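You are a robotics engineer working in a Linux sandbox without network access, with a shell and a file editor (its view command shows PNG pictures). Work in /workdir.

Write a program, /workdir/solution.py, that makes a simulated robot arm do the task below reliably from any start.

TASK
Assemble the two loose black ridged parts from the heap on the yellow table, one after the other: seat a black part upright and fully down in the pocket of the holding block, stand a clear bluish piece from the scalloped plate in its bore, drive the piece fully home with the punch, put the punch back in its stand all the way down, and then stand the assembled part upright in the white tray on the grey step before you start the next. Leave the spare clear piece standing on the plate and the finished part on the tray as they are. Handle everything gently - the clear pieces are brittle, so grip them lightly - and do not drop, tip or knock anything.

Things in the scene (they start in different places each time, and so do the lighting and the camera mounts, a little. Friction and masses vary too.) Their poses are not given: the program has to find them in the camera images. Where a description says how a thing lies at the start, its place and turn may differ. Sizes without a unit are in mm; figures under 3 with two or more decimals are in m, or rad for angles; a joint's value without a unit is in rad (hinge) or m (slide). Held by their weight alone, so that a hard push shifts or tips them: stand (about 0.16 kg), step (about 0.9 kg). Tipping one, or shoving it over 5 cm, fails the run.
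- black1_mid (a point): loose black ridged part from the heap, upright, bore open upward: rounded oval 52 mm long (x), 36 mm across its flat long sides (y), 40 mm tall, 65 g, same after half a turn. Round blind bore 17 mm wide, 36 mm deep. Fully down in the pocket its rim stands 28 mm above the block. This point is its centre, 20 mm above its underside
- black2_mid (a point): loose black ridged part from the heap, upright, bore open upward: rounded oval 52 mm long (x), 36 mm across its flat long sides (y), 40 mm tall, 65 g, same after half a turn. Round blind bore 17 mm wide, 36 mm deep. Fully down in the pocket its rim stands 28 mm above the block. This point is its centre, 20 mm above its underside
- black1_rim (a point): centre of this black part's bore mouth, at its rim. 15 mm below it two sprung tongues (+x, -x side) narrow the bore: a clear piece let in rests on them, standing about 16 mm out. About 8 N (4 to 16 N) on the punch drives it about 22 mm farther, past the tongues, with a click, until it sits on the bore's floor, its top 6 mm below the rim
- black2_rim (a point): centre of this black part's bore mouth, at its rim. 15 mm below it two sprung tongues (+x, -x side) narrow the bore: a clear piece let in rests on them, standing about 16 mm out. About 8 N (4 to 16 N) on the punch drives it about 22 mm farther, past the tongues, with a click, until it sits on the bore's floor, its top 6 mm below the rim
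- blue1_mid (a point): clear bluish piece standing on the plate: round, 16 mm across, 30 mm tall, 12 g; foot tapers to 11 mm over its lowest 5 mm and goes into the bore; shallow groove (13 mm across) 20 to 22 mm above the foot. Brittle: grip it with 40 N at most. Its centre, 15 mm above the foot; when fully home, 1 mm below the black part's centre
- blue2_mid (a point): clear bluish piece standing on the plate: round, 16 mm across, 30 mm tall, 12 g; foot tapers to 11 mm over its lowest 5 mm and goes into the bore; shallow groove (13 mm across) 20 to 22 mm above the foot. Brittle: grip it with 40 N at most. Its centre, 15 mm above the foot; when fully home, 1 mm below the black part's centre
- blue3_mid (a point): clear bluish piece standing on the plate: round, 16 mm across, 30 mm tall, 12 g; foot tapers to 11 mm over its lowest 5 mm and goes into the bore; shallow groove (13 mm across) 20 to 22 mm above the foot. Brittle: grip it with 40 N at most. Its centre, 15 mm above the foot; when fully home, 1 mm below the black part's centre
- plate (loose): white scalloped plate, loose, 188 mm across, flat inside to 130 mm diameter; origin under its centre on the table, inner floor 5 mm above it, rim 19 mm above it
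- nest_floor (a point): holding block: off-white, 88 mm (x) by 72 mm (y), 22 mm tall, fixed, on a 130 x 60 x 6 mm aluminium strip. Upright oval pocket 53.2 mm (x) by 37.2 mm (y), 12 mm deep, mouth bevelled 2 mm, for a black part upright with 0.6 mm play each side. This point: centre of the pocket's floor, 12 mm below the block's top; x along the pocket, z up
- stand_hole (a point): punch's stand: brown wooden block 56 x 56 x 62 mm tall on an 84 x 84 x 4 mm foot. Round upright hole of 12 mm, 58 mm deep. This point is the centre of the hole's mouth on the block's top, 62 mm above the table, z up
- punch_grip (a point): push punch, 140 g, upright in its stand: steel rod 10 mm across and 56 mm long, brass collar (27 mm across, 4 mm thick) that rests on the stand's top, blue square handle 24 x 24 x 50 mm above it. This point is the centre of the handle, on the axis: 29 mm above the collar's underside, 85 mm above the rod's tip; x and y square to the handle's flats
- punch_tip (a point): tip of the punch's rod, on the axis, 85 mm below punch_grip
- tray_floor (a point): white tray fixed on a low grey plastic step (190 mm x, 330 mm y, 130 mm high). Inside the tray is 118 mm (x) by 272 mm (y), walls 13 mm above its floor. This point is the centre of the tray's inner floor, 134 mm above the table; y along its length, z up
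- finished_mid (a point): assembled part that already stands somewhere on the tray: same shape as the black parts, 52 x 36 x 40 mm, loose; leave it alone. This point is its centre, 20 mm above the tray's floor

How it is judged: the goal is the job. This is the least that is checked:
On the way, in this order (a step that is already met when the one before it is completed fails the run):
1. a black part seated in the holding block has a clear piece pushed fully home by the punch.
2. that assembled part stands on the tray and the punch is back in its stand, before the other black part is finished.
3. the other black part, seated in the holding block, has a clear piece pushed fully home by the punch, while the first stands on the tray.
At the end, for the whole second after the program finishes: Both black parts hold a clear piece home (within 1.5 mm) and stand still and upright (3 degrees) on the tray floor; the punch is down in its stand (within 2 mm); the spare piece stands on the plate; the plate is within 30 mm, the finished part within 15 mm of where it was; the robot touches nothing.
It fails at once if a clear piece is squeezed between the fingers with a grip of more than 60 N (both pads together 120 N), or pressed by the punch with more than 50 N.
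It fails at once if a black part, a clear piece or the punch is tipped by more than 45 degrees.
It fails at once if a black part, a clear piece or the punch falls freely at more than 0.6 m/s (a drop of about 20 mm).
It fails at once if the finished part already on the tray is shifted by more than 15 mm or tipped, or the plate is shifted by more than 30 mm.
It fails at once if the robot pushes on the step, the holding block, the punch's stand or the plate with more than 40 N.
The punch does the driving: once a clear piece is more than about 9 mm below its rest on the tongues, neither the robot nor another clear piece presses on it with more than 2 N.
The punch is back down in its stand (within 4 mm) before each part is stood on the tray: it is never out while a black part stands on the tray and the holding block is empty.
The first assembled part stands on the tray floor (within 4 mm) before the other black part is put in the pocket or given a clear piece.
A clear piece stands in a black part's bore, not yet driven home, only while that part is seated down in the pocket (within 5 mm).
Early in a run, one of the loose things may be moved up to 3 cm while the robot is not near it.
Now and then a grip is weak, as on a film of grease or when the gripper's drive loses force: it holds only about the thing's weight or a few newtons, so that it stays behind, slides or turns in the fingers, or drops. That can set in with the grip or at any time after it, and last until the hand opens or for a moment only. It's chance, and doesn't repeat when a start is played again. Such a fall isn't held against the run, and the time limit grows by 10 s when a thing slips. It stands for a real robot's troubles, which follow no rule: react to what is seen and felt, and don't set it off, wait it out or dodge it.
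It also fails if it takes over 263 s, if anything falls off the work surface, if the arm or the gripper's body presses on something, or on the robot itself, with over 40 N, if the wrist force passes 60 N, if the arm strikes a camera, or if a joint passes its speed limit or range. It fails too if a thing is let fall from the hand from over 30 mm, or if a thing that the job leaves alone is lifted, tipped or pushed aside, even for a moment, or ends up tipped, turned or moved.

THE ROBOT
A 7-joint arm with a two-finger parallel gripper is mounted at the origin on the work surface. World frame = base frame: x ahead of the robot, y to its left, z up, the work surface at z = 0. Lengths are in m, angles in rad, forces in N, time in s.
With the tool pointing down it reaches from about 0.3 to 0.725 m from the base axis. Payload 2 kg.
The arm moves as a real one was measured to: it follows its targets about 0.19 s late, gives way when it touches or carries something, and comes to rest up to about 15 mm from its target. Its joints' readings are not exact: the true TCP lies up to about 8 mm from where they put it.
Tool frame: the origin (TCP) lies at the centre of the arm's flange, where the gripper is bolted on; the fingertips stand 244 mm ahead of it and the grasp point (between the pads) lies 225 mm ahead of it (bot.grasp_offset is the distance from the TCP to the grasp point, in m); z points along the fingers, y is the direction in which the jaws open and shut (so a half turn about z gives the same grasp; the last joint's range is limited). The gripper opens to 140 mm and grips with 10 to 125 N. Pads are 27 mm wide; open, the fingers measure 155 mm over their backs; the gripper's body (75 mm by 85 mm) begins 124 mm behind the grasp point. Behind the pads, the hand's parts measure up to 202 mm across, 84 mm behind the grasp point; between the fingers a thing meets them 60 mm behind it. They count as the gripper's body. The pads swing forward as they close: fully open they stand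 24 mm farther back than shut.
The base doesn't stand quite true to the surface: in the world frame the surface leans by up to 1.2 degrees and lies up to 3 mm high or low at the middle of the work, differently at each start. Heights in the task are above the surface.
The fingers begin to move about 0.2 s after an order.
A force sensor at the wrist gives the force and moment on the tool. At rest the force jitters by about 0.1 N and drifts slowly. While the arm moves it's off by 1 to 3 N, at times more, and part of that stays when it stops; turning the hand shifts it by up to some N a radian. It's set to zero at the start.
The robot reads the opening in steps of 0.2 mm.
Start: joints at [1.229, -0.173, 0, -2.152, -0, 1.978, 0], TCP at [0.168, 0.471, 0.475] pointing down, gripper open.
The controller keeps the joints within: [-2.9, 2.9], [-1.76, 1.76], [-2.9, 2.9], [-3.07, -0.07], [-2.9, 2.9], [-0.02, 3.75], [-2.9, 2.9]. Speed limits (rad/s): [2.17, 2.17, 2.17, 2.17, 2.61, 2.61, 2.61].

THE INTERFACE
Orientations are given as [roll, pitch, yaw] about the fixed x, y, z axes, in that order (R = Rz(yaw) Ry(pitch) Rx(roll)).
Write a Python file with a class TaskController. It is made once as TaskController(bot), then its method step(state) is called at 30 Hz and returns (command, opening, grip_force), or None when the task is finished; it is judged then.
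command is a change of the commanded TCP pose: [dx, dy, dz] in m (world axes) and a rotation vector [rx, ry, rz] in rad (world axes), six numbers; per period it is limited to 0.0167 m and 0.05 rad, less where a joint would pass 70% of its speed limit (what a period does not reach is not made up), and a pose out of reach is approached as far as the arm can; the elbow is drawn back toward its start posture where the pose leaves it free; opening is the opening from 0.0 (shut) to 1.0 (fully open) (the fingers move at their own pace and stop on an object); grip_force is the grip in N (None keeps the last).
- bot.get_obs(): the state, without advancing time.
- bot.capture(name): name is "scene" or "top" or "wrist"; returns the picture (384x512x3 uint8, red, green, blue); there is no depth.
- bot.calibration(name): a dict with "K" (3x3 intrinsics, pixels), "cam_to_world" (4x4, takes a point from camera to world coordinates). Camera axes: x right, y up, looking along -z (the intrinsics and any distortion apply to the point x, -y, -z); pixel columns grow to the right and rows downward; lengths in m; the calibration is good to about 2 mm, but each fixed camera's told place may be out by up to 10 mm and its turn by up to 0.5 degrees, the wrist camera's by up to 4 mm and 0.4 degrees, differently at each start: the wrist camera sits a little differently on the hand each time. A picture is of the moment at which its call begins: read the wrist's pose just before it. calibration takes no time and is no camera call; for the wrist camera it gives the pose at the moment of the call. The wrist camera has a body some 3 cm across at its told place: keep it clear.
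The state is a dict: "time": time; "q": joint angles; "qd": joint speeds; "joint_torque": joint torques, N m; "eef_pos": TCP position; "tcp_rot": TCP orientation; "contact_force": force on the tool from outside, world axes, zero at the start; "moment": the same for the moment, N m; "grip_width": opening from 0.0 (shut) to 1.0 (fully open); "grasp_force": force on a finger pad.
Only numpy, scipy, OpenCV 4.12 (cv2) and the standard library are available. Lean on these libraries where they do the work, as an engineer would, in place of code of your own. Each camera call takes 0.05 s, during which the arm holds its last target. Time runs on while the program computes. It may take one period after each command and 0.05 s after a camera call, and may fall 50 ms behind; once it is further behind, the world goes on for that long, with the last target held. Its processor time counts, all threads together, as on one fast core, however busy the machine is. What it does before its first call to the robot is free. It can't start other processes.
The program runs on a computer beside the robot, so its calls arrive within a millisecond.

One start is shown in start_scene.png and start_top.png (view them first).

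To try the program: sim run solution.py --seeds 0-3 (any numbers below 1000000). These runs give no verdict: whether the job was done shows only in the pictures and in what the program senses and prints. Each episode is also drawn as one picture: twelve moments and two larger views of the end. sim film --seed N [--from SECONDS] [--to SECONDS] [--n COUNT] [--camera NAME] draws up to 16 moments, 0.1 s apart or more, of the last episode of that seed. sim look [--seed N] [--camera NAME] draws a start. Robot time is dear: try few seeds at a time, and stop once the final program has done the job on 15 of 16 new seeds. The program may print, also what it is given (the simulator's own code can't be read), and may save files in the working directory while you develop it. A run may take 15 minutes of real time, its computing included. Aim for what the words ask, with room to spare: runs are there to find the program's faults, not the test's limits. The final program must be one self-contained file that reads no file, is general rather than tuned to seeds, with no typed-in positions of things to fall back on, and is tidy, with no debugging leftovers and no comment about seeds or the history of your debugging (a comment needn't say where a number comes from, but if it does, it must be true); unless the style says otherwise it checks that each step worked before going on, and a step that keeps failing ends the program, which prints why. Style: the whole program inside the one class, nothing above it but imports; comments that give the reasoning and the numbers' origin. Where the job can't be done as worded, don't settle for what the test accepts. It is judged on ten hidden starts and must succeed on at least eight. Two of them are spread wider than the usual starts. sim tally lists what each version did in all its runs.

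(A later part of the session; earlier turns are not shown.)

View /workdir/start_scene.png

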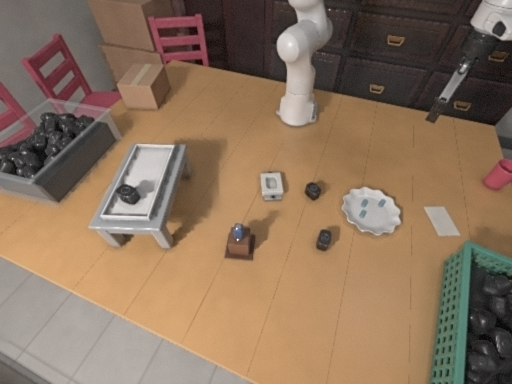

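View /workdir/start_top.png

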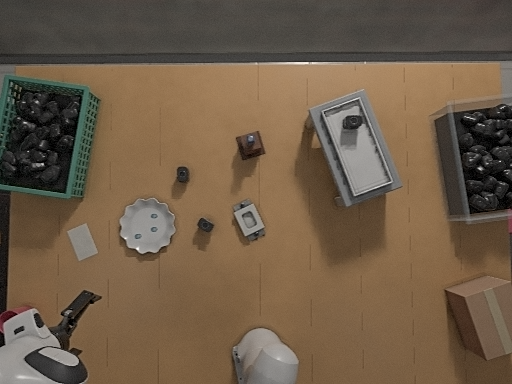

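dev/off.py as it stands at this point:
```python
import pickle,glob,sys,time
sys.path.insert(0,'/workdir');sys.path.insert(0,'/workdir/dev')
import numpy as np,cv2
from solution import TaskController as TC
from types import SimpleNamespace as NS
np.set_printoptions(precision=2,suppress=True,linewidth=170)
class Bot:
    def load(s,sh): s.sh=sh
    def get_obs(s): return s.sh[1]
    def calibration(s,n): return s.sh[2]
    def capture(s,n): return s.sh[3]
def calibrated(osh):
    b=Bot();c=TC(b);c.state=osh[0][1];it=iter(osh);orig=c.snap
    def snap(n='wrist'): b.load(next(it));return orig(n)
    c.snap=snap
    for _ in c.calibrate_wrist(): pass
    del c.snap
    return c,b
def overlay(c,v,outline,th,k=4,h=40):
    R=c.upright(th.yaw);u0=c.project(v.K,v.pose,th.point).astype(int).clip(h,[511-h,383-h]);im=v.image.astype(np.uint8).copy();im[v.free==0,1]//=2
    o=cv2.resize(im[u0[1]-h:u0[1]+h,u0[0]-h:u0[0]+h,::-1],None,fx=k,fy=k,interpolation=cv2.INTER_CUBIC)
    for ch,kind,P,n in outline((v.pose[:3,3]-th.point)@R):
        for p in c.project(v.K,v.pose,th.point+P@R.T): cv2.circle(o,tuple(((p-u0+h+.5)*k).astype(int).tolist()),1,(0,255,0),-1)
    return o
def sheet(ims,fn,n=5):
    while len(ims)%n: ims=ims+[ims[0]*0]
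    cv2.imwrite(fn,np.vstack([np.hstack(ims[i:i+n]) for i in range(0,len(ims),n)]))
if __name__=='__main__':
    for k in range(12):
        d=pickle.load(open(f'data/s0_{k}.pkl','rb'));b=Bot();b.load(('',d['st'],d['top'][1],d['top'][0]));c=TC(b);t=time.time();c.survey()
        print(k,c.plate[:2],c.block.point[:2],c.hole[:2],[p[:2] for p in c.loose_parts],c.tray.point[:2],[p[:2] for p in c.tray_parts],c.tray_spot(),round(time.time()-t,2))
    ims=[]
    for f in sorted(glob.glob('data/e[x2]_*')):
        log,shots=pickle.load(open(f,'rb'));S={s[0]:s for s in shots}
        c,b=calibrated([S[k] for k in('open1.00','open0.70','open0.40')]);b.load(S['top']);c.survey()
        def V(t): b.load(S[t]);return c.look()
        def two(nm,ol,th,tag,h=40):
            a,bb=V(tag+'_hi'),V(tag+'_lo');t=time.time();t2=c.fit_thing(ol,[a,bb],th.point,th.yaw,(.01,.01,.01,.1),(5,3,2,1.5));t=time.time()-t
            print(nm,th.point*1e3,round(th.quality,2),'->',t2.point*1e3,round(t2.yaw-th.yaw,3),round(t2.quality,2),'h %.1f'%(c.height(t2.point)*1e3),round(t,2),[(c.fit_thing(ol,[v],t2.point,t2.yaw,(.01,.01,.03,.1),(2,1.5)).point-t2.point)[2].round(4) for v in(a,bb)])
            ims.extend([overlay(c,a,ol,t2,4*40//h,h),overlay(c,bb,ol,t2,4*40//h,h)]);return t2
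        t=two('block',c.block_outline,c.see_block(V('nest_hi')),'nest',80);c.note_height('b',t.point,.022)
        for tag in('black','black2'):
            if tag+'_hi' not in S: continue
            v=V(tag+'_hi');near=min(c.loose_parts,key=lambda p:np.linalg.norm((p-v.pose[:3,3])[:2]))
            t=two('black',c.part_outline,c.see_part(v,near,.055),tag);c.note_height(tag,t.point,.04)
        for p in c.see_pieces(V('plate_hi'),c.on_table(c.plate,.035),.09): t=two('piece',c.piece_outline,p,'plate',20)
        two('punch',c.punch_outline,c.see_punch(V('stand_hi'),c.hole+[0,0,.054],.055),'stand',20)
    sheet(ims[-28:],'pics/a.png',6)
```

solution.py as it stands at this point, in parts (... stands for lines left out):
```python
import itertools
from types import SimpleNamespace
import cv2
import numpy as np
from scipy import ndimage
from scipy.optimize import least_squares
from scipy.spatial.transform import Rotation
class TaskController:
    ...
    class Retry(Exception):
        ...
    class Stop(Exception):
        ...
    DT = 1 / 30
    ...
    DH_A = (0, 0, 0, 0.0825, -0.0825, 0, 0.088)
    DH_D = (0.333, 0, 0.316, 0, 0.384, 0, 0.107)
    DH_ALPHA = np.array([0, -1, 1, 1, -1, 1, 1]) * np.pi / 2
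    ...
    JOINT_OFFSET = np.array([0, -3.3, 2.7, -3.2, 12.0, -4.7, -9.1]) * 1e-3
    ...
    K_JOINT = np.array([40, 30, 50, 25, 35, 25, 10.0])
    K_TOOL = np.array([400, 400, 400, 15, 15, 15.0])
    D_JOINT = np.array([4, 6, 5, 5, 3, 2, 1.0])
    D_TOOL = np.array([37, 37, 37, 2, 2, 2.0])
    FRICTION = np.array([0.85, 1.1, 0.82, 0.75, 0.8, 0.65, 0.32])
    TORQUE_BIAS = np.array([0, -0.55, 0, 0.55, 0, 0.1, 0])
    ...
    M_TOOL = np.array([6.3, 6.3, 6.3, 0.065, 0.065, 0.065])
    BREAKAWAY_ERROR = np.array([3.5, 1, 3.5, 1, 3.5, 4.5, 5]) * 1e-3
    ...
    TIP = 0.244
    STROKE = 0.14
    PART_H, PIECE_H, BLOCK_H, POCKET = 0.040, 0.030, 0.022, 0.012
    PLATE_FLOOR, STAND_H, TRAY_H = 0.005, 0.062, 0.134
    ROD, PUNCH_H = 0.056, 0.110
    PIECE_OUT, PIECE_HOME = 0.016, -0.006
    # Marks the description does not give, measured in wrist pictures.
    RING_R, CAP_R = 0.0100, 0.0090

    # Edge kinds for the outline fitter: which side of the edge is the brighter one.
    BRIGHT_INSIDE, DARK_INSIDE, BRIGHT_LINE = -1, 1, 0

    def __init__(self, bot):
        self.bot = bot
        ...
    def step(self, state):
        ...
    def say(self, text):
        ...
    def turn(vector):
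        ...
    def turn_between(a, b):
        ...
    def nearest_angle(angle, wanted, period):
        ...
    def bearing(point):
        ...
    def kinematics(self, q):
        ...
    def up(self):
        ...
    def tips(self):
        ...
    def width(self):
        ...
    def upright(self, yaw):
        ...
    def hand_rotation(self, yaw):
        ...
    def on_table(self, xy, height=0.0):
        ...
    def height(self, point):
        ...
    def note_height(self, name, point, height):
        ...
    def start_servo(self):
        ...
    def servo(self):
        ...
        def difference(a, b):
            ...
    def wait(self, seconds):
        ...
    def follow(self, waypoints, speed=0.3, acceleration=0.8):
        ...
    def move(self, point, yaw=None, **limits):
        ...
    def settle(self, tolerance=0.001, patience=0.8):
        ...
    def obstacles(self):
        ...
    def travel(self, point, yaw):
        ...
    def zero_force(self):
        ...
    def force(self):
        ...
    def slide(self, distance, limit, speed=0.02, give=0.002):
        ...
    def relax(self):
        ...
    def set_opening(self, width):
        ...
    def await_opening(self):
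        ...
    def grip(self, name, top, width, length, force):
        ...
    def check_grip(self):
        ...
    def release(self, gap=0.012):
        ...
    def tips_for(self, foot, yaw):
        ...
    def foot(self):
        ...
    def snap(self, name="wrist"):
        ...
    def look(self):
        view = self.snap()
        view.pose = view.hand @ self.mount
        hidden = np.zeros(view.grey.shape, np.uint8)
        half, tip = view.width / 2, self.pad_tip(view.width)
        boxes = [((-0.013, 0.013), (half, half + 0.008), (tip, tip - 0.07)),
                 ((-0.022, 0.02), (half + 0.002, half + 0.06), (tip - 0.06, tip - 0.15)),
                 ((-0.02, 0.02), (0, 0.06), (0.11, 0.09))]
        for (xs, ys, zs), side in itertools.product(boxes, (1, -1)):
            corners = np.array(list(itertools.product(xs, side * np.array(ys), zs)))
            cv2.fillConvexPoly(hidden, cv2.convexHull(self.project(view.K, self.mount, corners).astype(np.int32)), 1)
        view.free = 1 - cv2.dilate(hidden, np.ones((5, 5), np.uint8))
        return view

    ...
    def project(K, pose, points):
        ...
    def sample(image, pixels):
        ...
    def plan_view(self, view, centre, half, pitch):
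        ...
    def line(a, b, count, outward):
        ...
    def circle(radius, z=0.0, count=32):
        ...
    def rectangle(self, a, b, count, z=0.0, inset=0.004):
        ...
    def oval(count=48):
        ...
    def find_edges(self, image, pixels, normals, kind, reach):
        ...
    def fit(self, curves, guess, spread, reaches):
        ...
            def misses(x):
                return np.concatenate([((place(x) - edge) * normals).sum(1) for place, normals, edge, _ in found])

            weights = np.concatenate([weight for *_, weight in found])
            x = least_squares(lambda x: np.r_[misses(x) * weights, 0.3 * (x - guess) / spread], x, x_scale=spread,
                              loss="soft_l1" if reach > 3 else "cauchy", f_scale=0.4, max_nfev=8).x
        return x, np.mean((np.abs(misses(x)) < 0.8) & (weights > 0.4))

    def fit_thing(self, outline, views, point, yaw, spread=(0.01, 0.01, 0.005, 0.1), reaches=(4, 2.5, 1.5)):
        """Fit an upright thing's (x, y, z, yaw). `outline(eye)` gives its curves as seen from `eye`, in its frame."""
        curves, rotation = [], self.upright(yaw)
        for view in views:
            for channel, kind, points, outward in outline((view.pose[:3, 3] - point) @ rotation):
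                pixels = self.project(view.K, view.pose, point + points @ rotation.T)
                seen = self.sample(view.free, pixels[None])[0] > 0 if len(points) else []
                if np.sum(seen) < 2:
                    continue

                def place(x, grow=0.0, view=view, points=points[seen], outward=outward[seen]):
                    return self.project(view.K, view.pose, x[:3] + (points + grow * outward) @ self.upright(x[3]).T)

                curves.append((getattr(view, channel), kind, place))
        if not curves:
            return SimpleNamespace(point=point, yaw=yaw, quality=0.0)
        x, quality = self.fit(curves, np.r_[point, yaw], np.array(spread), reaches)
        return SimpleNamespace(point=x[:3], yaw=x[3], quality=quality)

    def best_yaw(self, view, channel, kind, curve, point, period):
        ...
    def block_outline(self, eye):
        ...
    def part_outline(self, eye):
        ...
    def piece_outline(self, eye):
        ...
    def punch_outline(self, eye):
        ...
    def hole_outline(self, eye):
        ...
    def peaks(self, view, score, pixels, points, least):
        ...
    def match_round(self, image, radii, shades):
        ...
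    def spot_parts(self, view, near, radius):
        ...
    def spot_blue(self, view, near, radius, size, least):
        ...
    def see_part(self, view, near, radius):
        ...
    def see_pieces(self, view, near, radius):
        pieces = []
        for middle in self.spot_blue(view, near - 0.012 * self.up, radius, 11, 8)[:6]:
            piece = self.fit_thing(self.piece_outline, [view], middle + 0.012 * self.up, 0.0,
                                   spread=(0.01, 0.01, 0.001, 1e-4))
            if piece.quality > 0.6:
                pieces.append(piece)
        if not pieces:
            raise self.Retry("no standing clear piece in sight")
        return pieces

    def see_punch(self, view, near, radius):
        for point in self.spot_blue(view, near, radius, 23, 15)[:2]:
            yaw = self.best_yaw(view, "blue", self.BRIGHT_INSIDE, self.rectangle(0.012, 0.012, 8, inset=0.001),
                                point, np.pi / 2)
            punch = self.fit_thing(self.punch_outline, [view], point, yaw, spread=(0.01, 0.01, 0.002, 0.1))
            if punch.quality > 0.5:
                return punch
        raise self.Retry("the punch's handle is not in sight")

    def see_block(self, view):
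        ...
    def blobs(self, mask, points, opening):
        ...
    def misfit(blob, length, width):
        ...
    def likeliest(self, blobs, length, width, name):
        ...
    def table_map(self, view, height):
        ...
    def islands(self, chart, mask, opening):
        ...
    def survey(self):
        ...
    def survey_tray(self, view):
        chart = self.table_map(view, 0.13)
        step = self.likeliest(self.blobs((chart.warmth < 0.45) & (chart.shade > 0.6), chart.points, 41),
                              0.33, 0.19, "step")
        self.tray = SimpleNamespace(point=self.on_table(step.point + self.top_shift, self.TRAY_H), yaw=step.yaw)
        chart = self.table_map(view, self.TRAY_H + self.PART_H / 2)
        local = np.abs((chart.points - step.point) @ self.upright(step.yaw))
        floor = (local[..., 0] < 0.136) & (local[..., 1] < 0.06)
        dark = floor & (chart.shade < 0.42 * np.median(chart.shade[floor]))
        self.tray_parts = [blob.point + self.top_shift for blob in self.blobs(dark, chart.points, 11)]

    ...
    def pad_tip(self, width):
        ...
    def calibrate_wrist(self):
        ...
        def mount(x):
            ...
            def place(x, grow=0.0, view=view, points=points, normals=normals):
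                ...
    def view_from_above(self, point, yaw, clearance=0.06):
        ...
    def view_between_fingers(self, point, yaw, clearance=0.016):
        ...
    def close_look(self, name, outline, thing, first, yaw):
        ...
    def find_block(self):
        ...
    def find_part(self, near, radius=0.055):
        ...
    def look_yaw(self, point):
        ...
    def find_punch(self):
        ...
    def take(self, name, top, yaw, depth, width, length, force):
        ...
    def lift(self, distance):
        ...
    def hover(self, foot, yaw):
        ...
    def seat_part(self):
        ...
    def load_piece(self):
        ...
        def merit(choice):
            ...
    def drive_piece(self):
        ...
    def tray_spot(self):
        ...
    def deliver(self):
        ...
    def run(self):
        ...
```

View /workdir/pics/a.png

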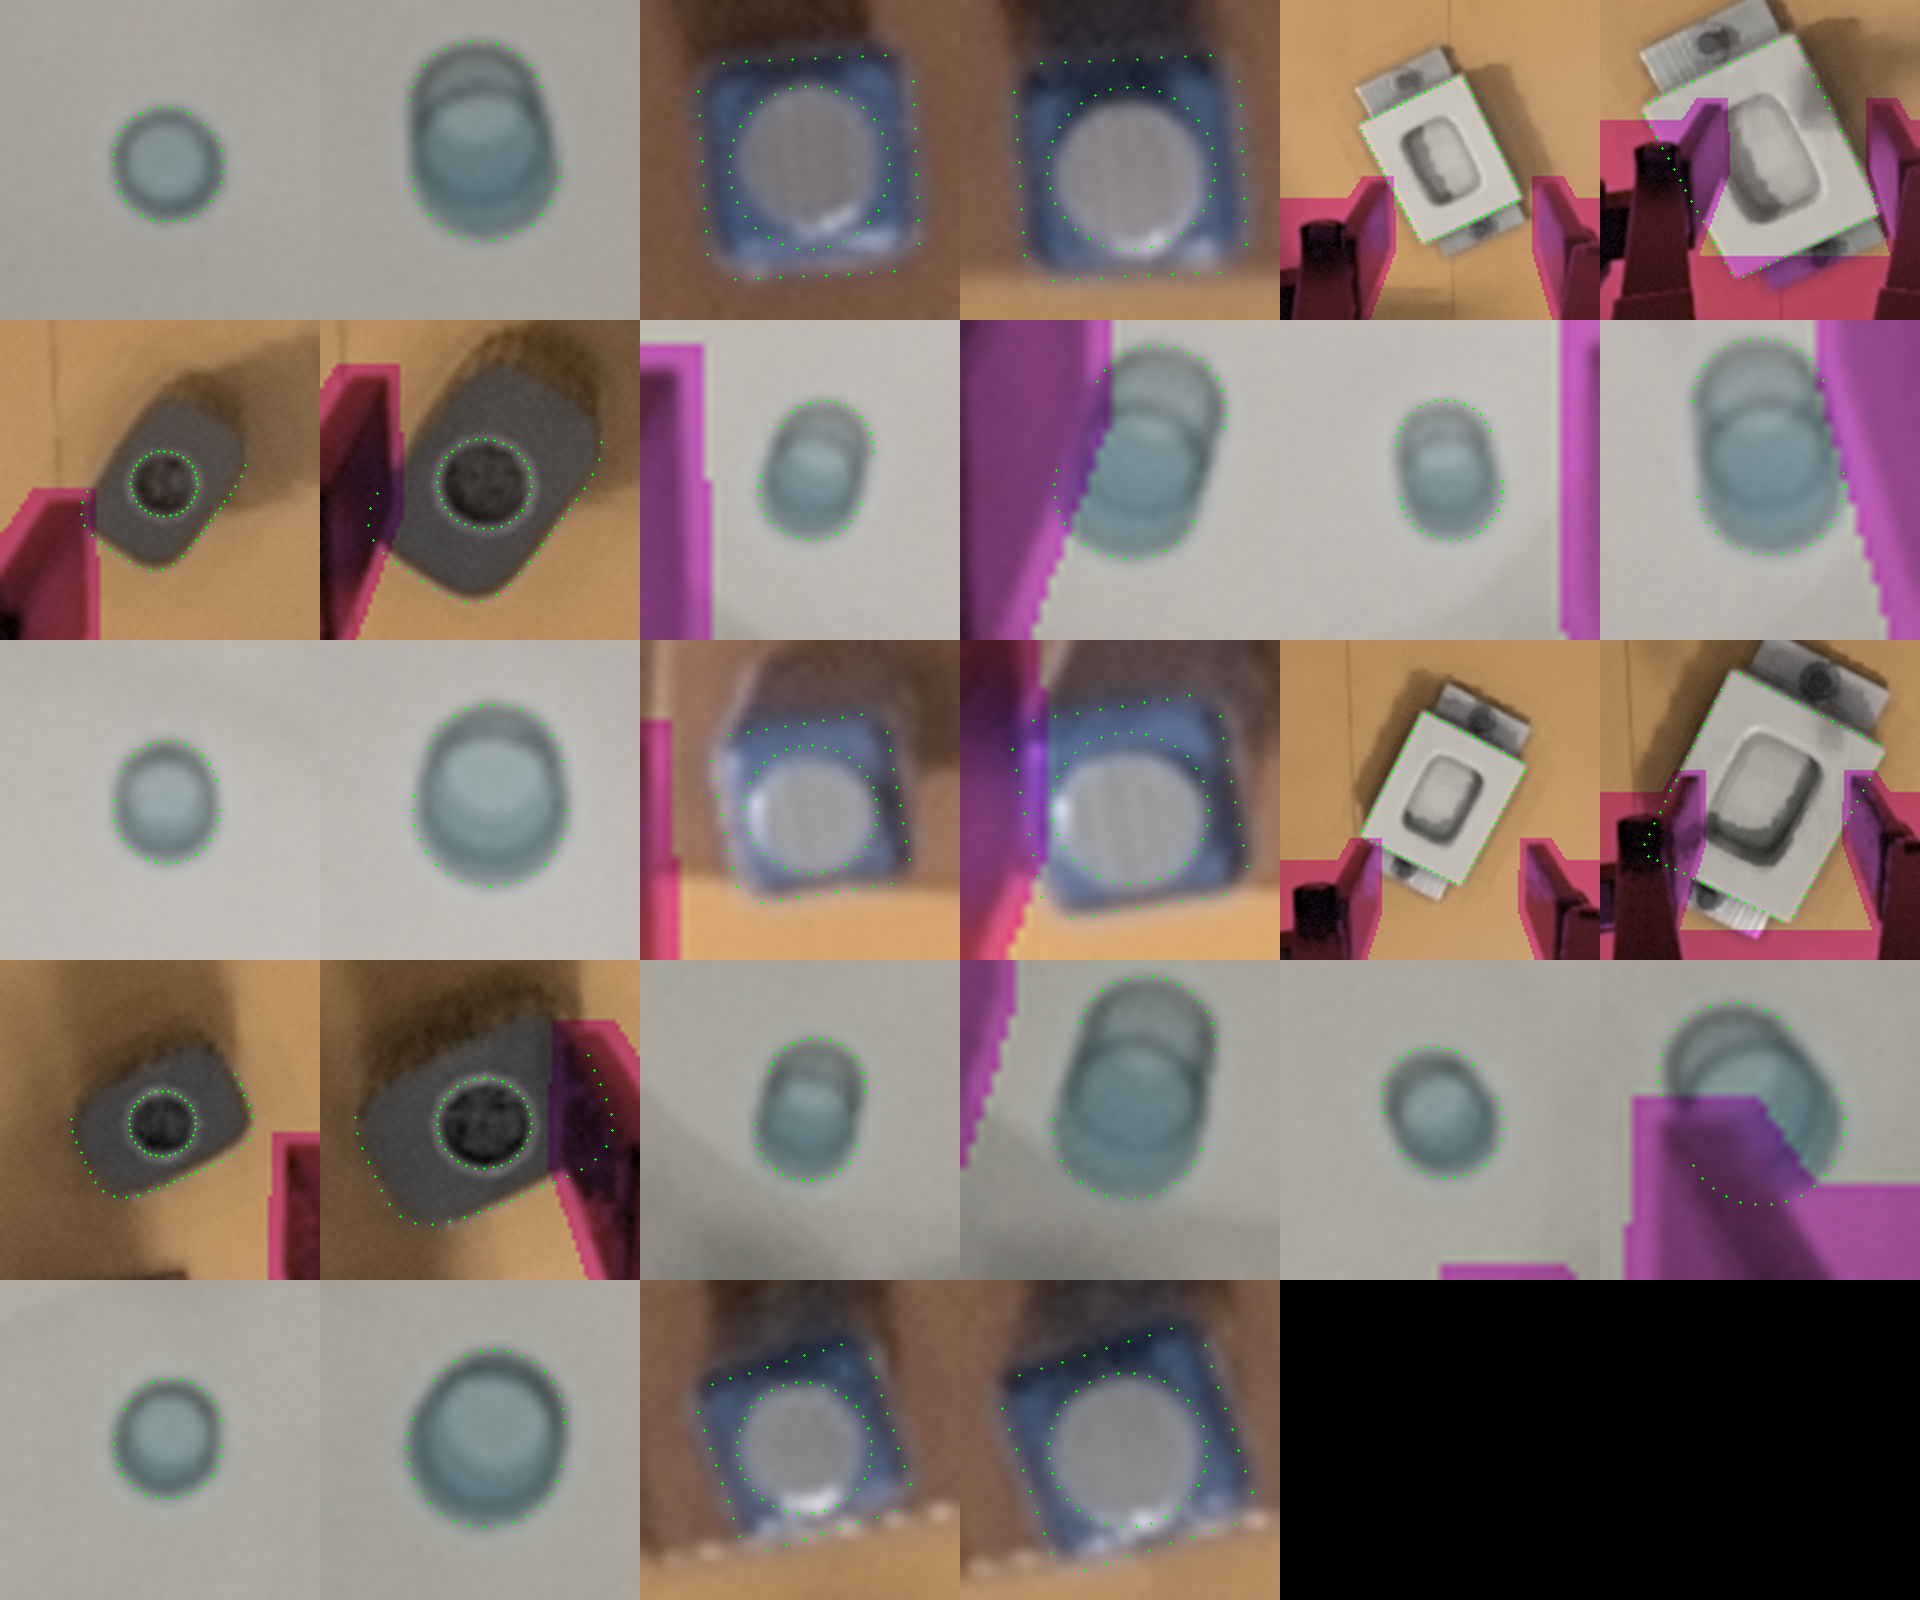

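```bash
cd /workdir; python3 - <<'E'
s=open('solution.py').read()
s=s.replace("for channel, kind, points, outward in outline((view.pose[:3, 3] - point) @ rotation):","for index, (channel, kind, points, outward) in enumerate(outline((view.pose[:3, 3] - point) @ rotation)):")
s=s.replace("""def place(x, grow=0.0, view=view, points=points[seen], outward=outward[seen]):
                    return self.project(view.K, view.pose, x[:3] + (points + grow * outward) @ self.upright(x[3]).T)""","""def place(x, grow=0.0, view=view, points=points[seen], outward=outward[seen], index=index):
                    grown = points + (grow + x[4 + index]) * outward
                    return self.project(view.K, view.pose, x[:3] + grown @ self.upright(x[3]).T)""")
s=s.replace("""x, quality = self.fit(curves, np.r_[point, yaw], np.array(spread), reaches)
        return SimpleNamespace(point=x[:3], yaw=x[3], quality=quality)""","""x, quality = self.fit(curves, np.r_[point, yaw, 0, 0], np.r_[spread, 0.0002, 0.0002], reaches)
        return SimpleNamespace(point=x[:3], yaw=x[3], quality=quality, grow=x[4:])""")
s=s.replace("(0, 0.06), (0.11, 0.09))]","(0, 0.06), (0.088, 0.07))]").replace("0.0100, 0.0090","0.0100, 0.0080")
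s=s.replace("spread=(0.01, 0.01, 0.005, 0.1)","spread=(0.01, 0.01, 0.001, 0.1)").replace("spread=(0.01, 0.01, 0.001, 1e-4)","spread=(0.01, 0.01, 0.0005, 1e-4)").replace("spread=(0.01, 0.01, 0.002, 0.1)","spread=(0.01, 0.01, 0.0005, 0.1)")
s=s.replace("0.42 * np.median","0.56 * np.median")
open('solution.py','w').write(s)
s=open('dev/off.py').read()
s=s.replace("round(t,2),[(c.fit_thing(ol,[v],t2.point,t2.yaw,(.01,.01,.03,.1),(2,1.5)).point-t2.point)[2].round(4) for v in(a,bb)])","t2.grow*1e3)")
s=s.replace("print(k,c.plate[:2],c.block.point[:2],c.hole[:2],[p[:2] for p in c.loose_parts],c.tray.point[:2],[p[:2] for p in c.tray_parts],c.tray_spot(),round(time.time()-t,2))","ch=c.table_map(c.snap('top'),.154);l=np.abs((ch.points-c.tray.point)@c.upright(c.tray.yaw));fl=(l[...,0]<.136)&(l[...,1]<.06);print(k,[p[:2]*1e3 for p in c.tray_parts],np.percentile(ch.shade[fl],[2,4,6,8,12,20])/np.median(ch.shade[fl]))")
open('dev/off.py','w').write(s)
E
python3 dev/off.py
```

```text
0 [array([ 641.4, -337.8])] [0.34 0.42 0.45 0.47 0.51 0.62]
1 [array([ 508., -440.])] [0.32 0.37 0.47 0.59 0.68 0.75]
2 [array([ 652., -289.])] [0.3  0.36 0.46 0.55 0.66 0.75]
3 [array([ 465.22, -417.02])] [0.31 0.39 0.52 0.64 0.72 0.79]
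4 [array([ 512., -330.])] [0.33 0.37 0.43 0.5  0.59 0.68]
5 [array([ 595., -363.])] [0.31 0.37 0.46 0.57 0.65 0.73]
6 [array([ 561., -324.])] [0.42 0.46 0.61 0.7  0.77 0.82]
7 [array([ 603.38, -299.15])] [0.31 0.38 0.51 0.61 0.69 0.77]
8 [array([ 532.8, -226.4])] [0.32 0.37 0.46 0.53 0.62 0.72]
9 [array([ 563.4, -421.2])] [0.31 0.36 0.46 0.6  0.71 0.77]
10 [array([ 443., -413.])] [0.31 0.37 0.47 0.59 0.65 0.73]
11 [array([ 501.47, -394.12])] [0.34 0.4  0.49 0.63 0.7  0.78]
[   0.9 s] camera [-2.99  1.12 -0.55 -1.17  2.91 -4.03] q 1.00
block [456.91 -81.61  20.34] 1.0 -> [456.91 -81.64  20.88] -0.001 1.0 h 20.9 [-0.01  0.  ]
black [465.87  64.58  40.11] 1.0 -> [465.93  64.49  41.14] 0.004 0.98 h 42.0 [ 0.37 -0.63]
black [640.88  81.32  39.85] 0.99 -> [640.9   81.28  43.39] -0.0 1.0 h 42.2 [ 0.35 -0.55]
piece [357.63 363.2   38.57] 1.0 -> [357.53 363.24  38.81] -0.045 1.0 h 35.2 [-0.06  0.  ]
piece [411.52 342.16  38.94] 1.0 -> [411.61 342.08  38.95] -0.038 1.0 h 35.0 [0.1 0. ]
piece [392.76 392.93  39.38] 1.0 -> [392.7  392.92  40.3 ] -0.003 1.0 h 35.9 [-0.07  0.  ]
punch [ 674.16 -126.29  115.84] 0.8 -> [ 674.07 -126.17  117.75] 0.003 0.8 h 116.8 [-0.06 -0.35]
[   0.9 s] camera [0.44 1.22 1.78 4.93 0.55 1.03] q 0.99
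block [475.76 -65.3   19.97] 1.0 -> [475.79 -65.44  19.07] -0.001 1.0 h 19.1 [-0.07  0.  ]
black [447.89 226.63  39.85] 0.9 -> [448.09 226.53  38.63] -0.011 0.92 h 40.7 [ 0.43 -0.47]
black [592.03 239.93  39.75] 0.89 -> [592.32 239.8   41.75] -0.002 0.89 h 43.0 [ 0.43 -0.36]
piece [339.29 375.87  33.25] 1.0 -> [339.06 375.95  30.72] 0.004 1.0 h 32.4 [-0.14  0.  ]
piece [398.58 332.44  33.93] 1.0 -> [398.73 332.23  33.15] -0.018 1.0 h 34.2 [-0.06  0.  ]
piece [393.01 376.67  34.21] 1.0 -> [393.04 376.65  33.79] 0.043 1.0 h 34.6 [-0.01  0.  ]
punch [694.41 -19.8  115.99] 0.95 -> [694.3  -19.83 120.58] 0.011 0.89 h 119.5 [-0.23 -0.61]
[   1.0 s] camera [-1.52 -2.72  0.77  0.04  0.6   4.11] q 0.96
block [573.15  -6.07  20.42] 1.0 -> [572.68  -5.92  22.5 ] -0.0 0.98 h 22.5 [0.02 0.  ]
black [408.78 207.72  39.77] 0.96 -> [408.47 207.93  41.43] 0.005 0.97 h 41.0 [ 0.4  -0.23]
piece [392.8 341.6  36.8] 1.0 -> [392.21 341.92  39.1 ] 0.061 1.0 h 37.3 [0.07 0.  ]
piece [396.39 393.91  36.92] 1.0 -> [395.89 394.06  38.41] 0.07 1.0 h 36.5 [-0.03  0.  ]
piece [336.4  375.37  36.97] 1.0 -> [336.17 375.49  38.93] 0.016 1.0 h 37.0 [-0.01  0.  ]
punch [ 712.45 -105.73  115.91] 0.8 -> [ 711.65 -105.45  119.41] 0.071 0.7 h 119.4 [-0.15 -0.48]
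[   1.0 s] camera [-1.91  1.53  1.46  2.4   1.07  3.28] q 0.98
block [ 530.69 -112.41   20.95] 1.0 -> [ 530.13 -112.2    24.06] -0.001 1.0 h 24.1 [0.04 0.  ]
black [450.03 109.74  40.26] 0.95 -> [448.91 109.9   45.74] -0.014 0.95 h 44.5 [ 0.28 -0.95]
piece [481.74 372.23  43.59] 1.0 -> [481.75 372.42  43.73] -0.037 1.0 h 35.1 [-0.05  0.  ]
piece [438.11 430.52  44.59] 1.0 -> [437.27 430.2   48.41] 0.02 1.0 h 38.8 [-0.32  0.  ]
piece [411.29 384.9   44.14] 1.0 -> [412.11 384.98  36.68] -0.003 1.0 h 27.5 [0.05 0.  ]
punch [557.22  84.08 115.96] 0.89 -> [558.36  84.13 111.18] 0.005 0.86 h 106.7 [ 0.05 -0.03]
```

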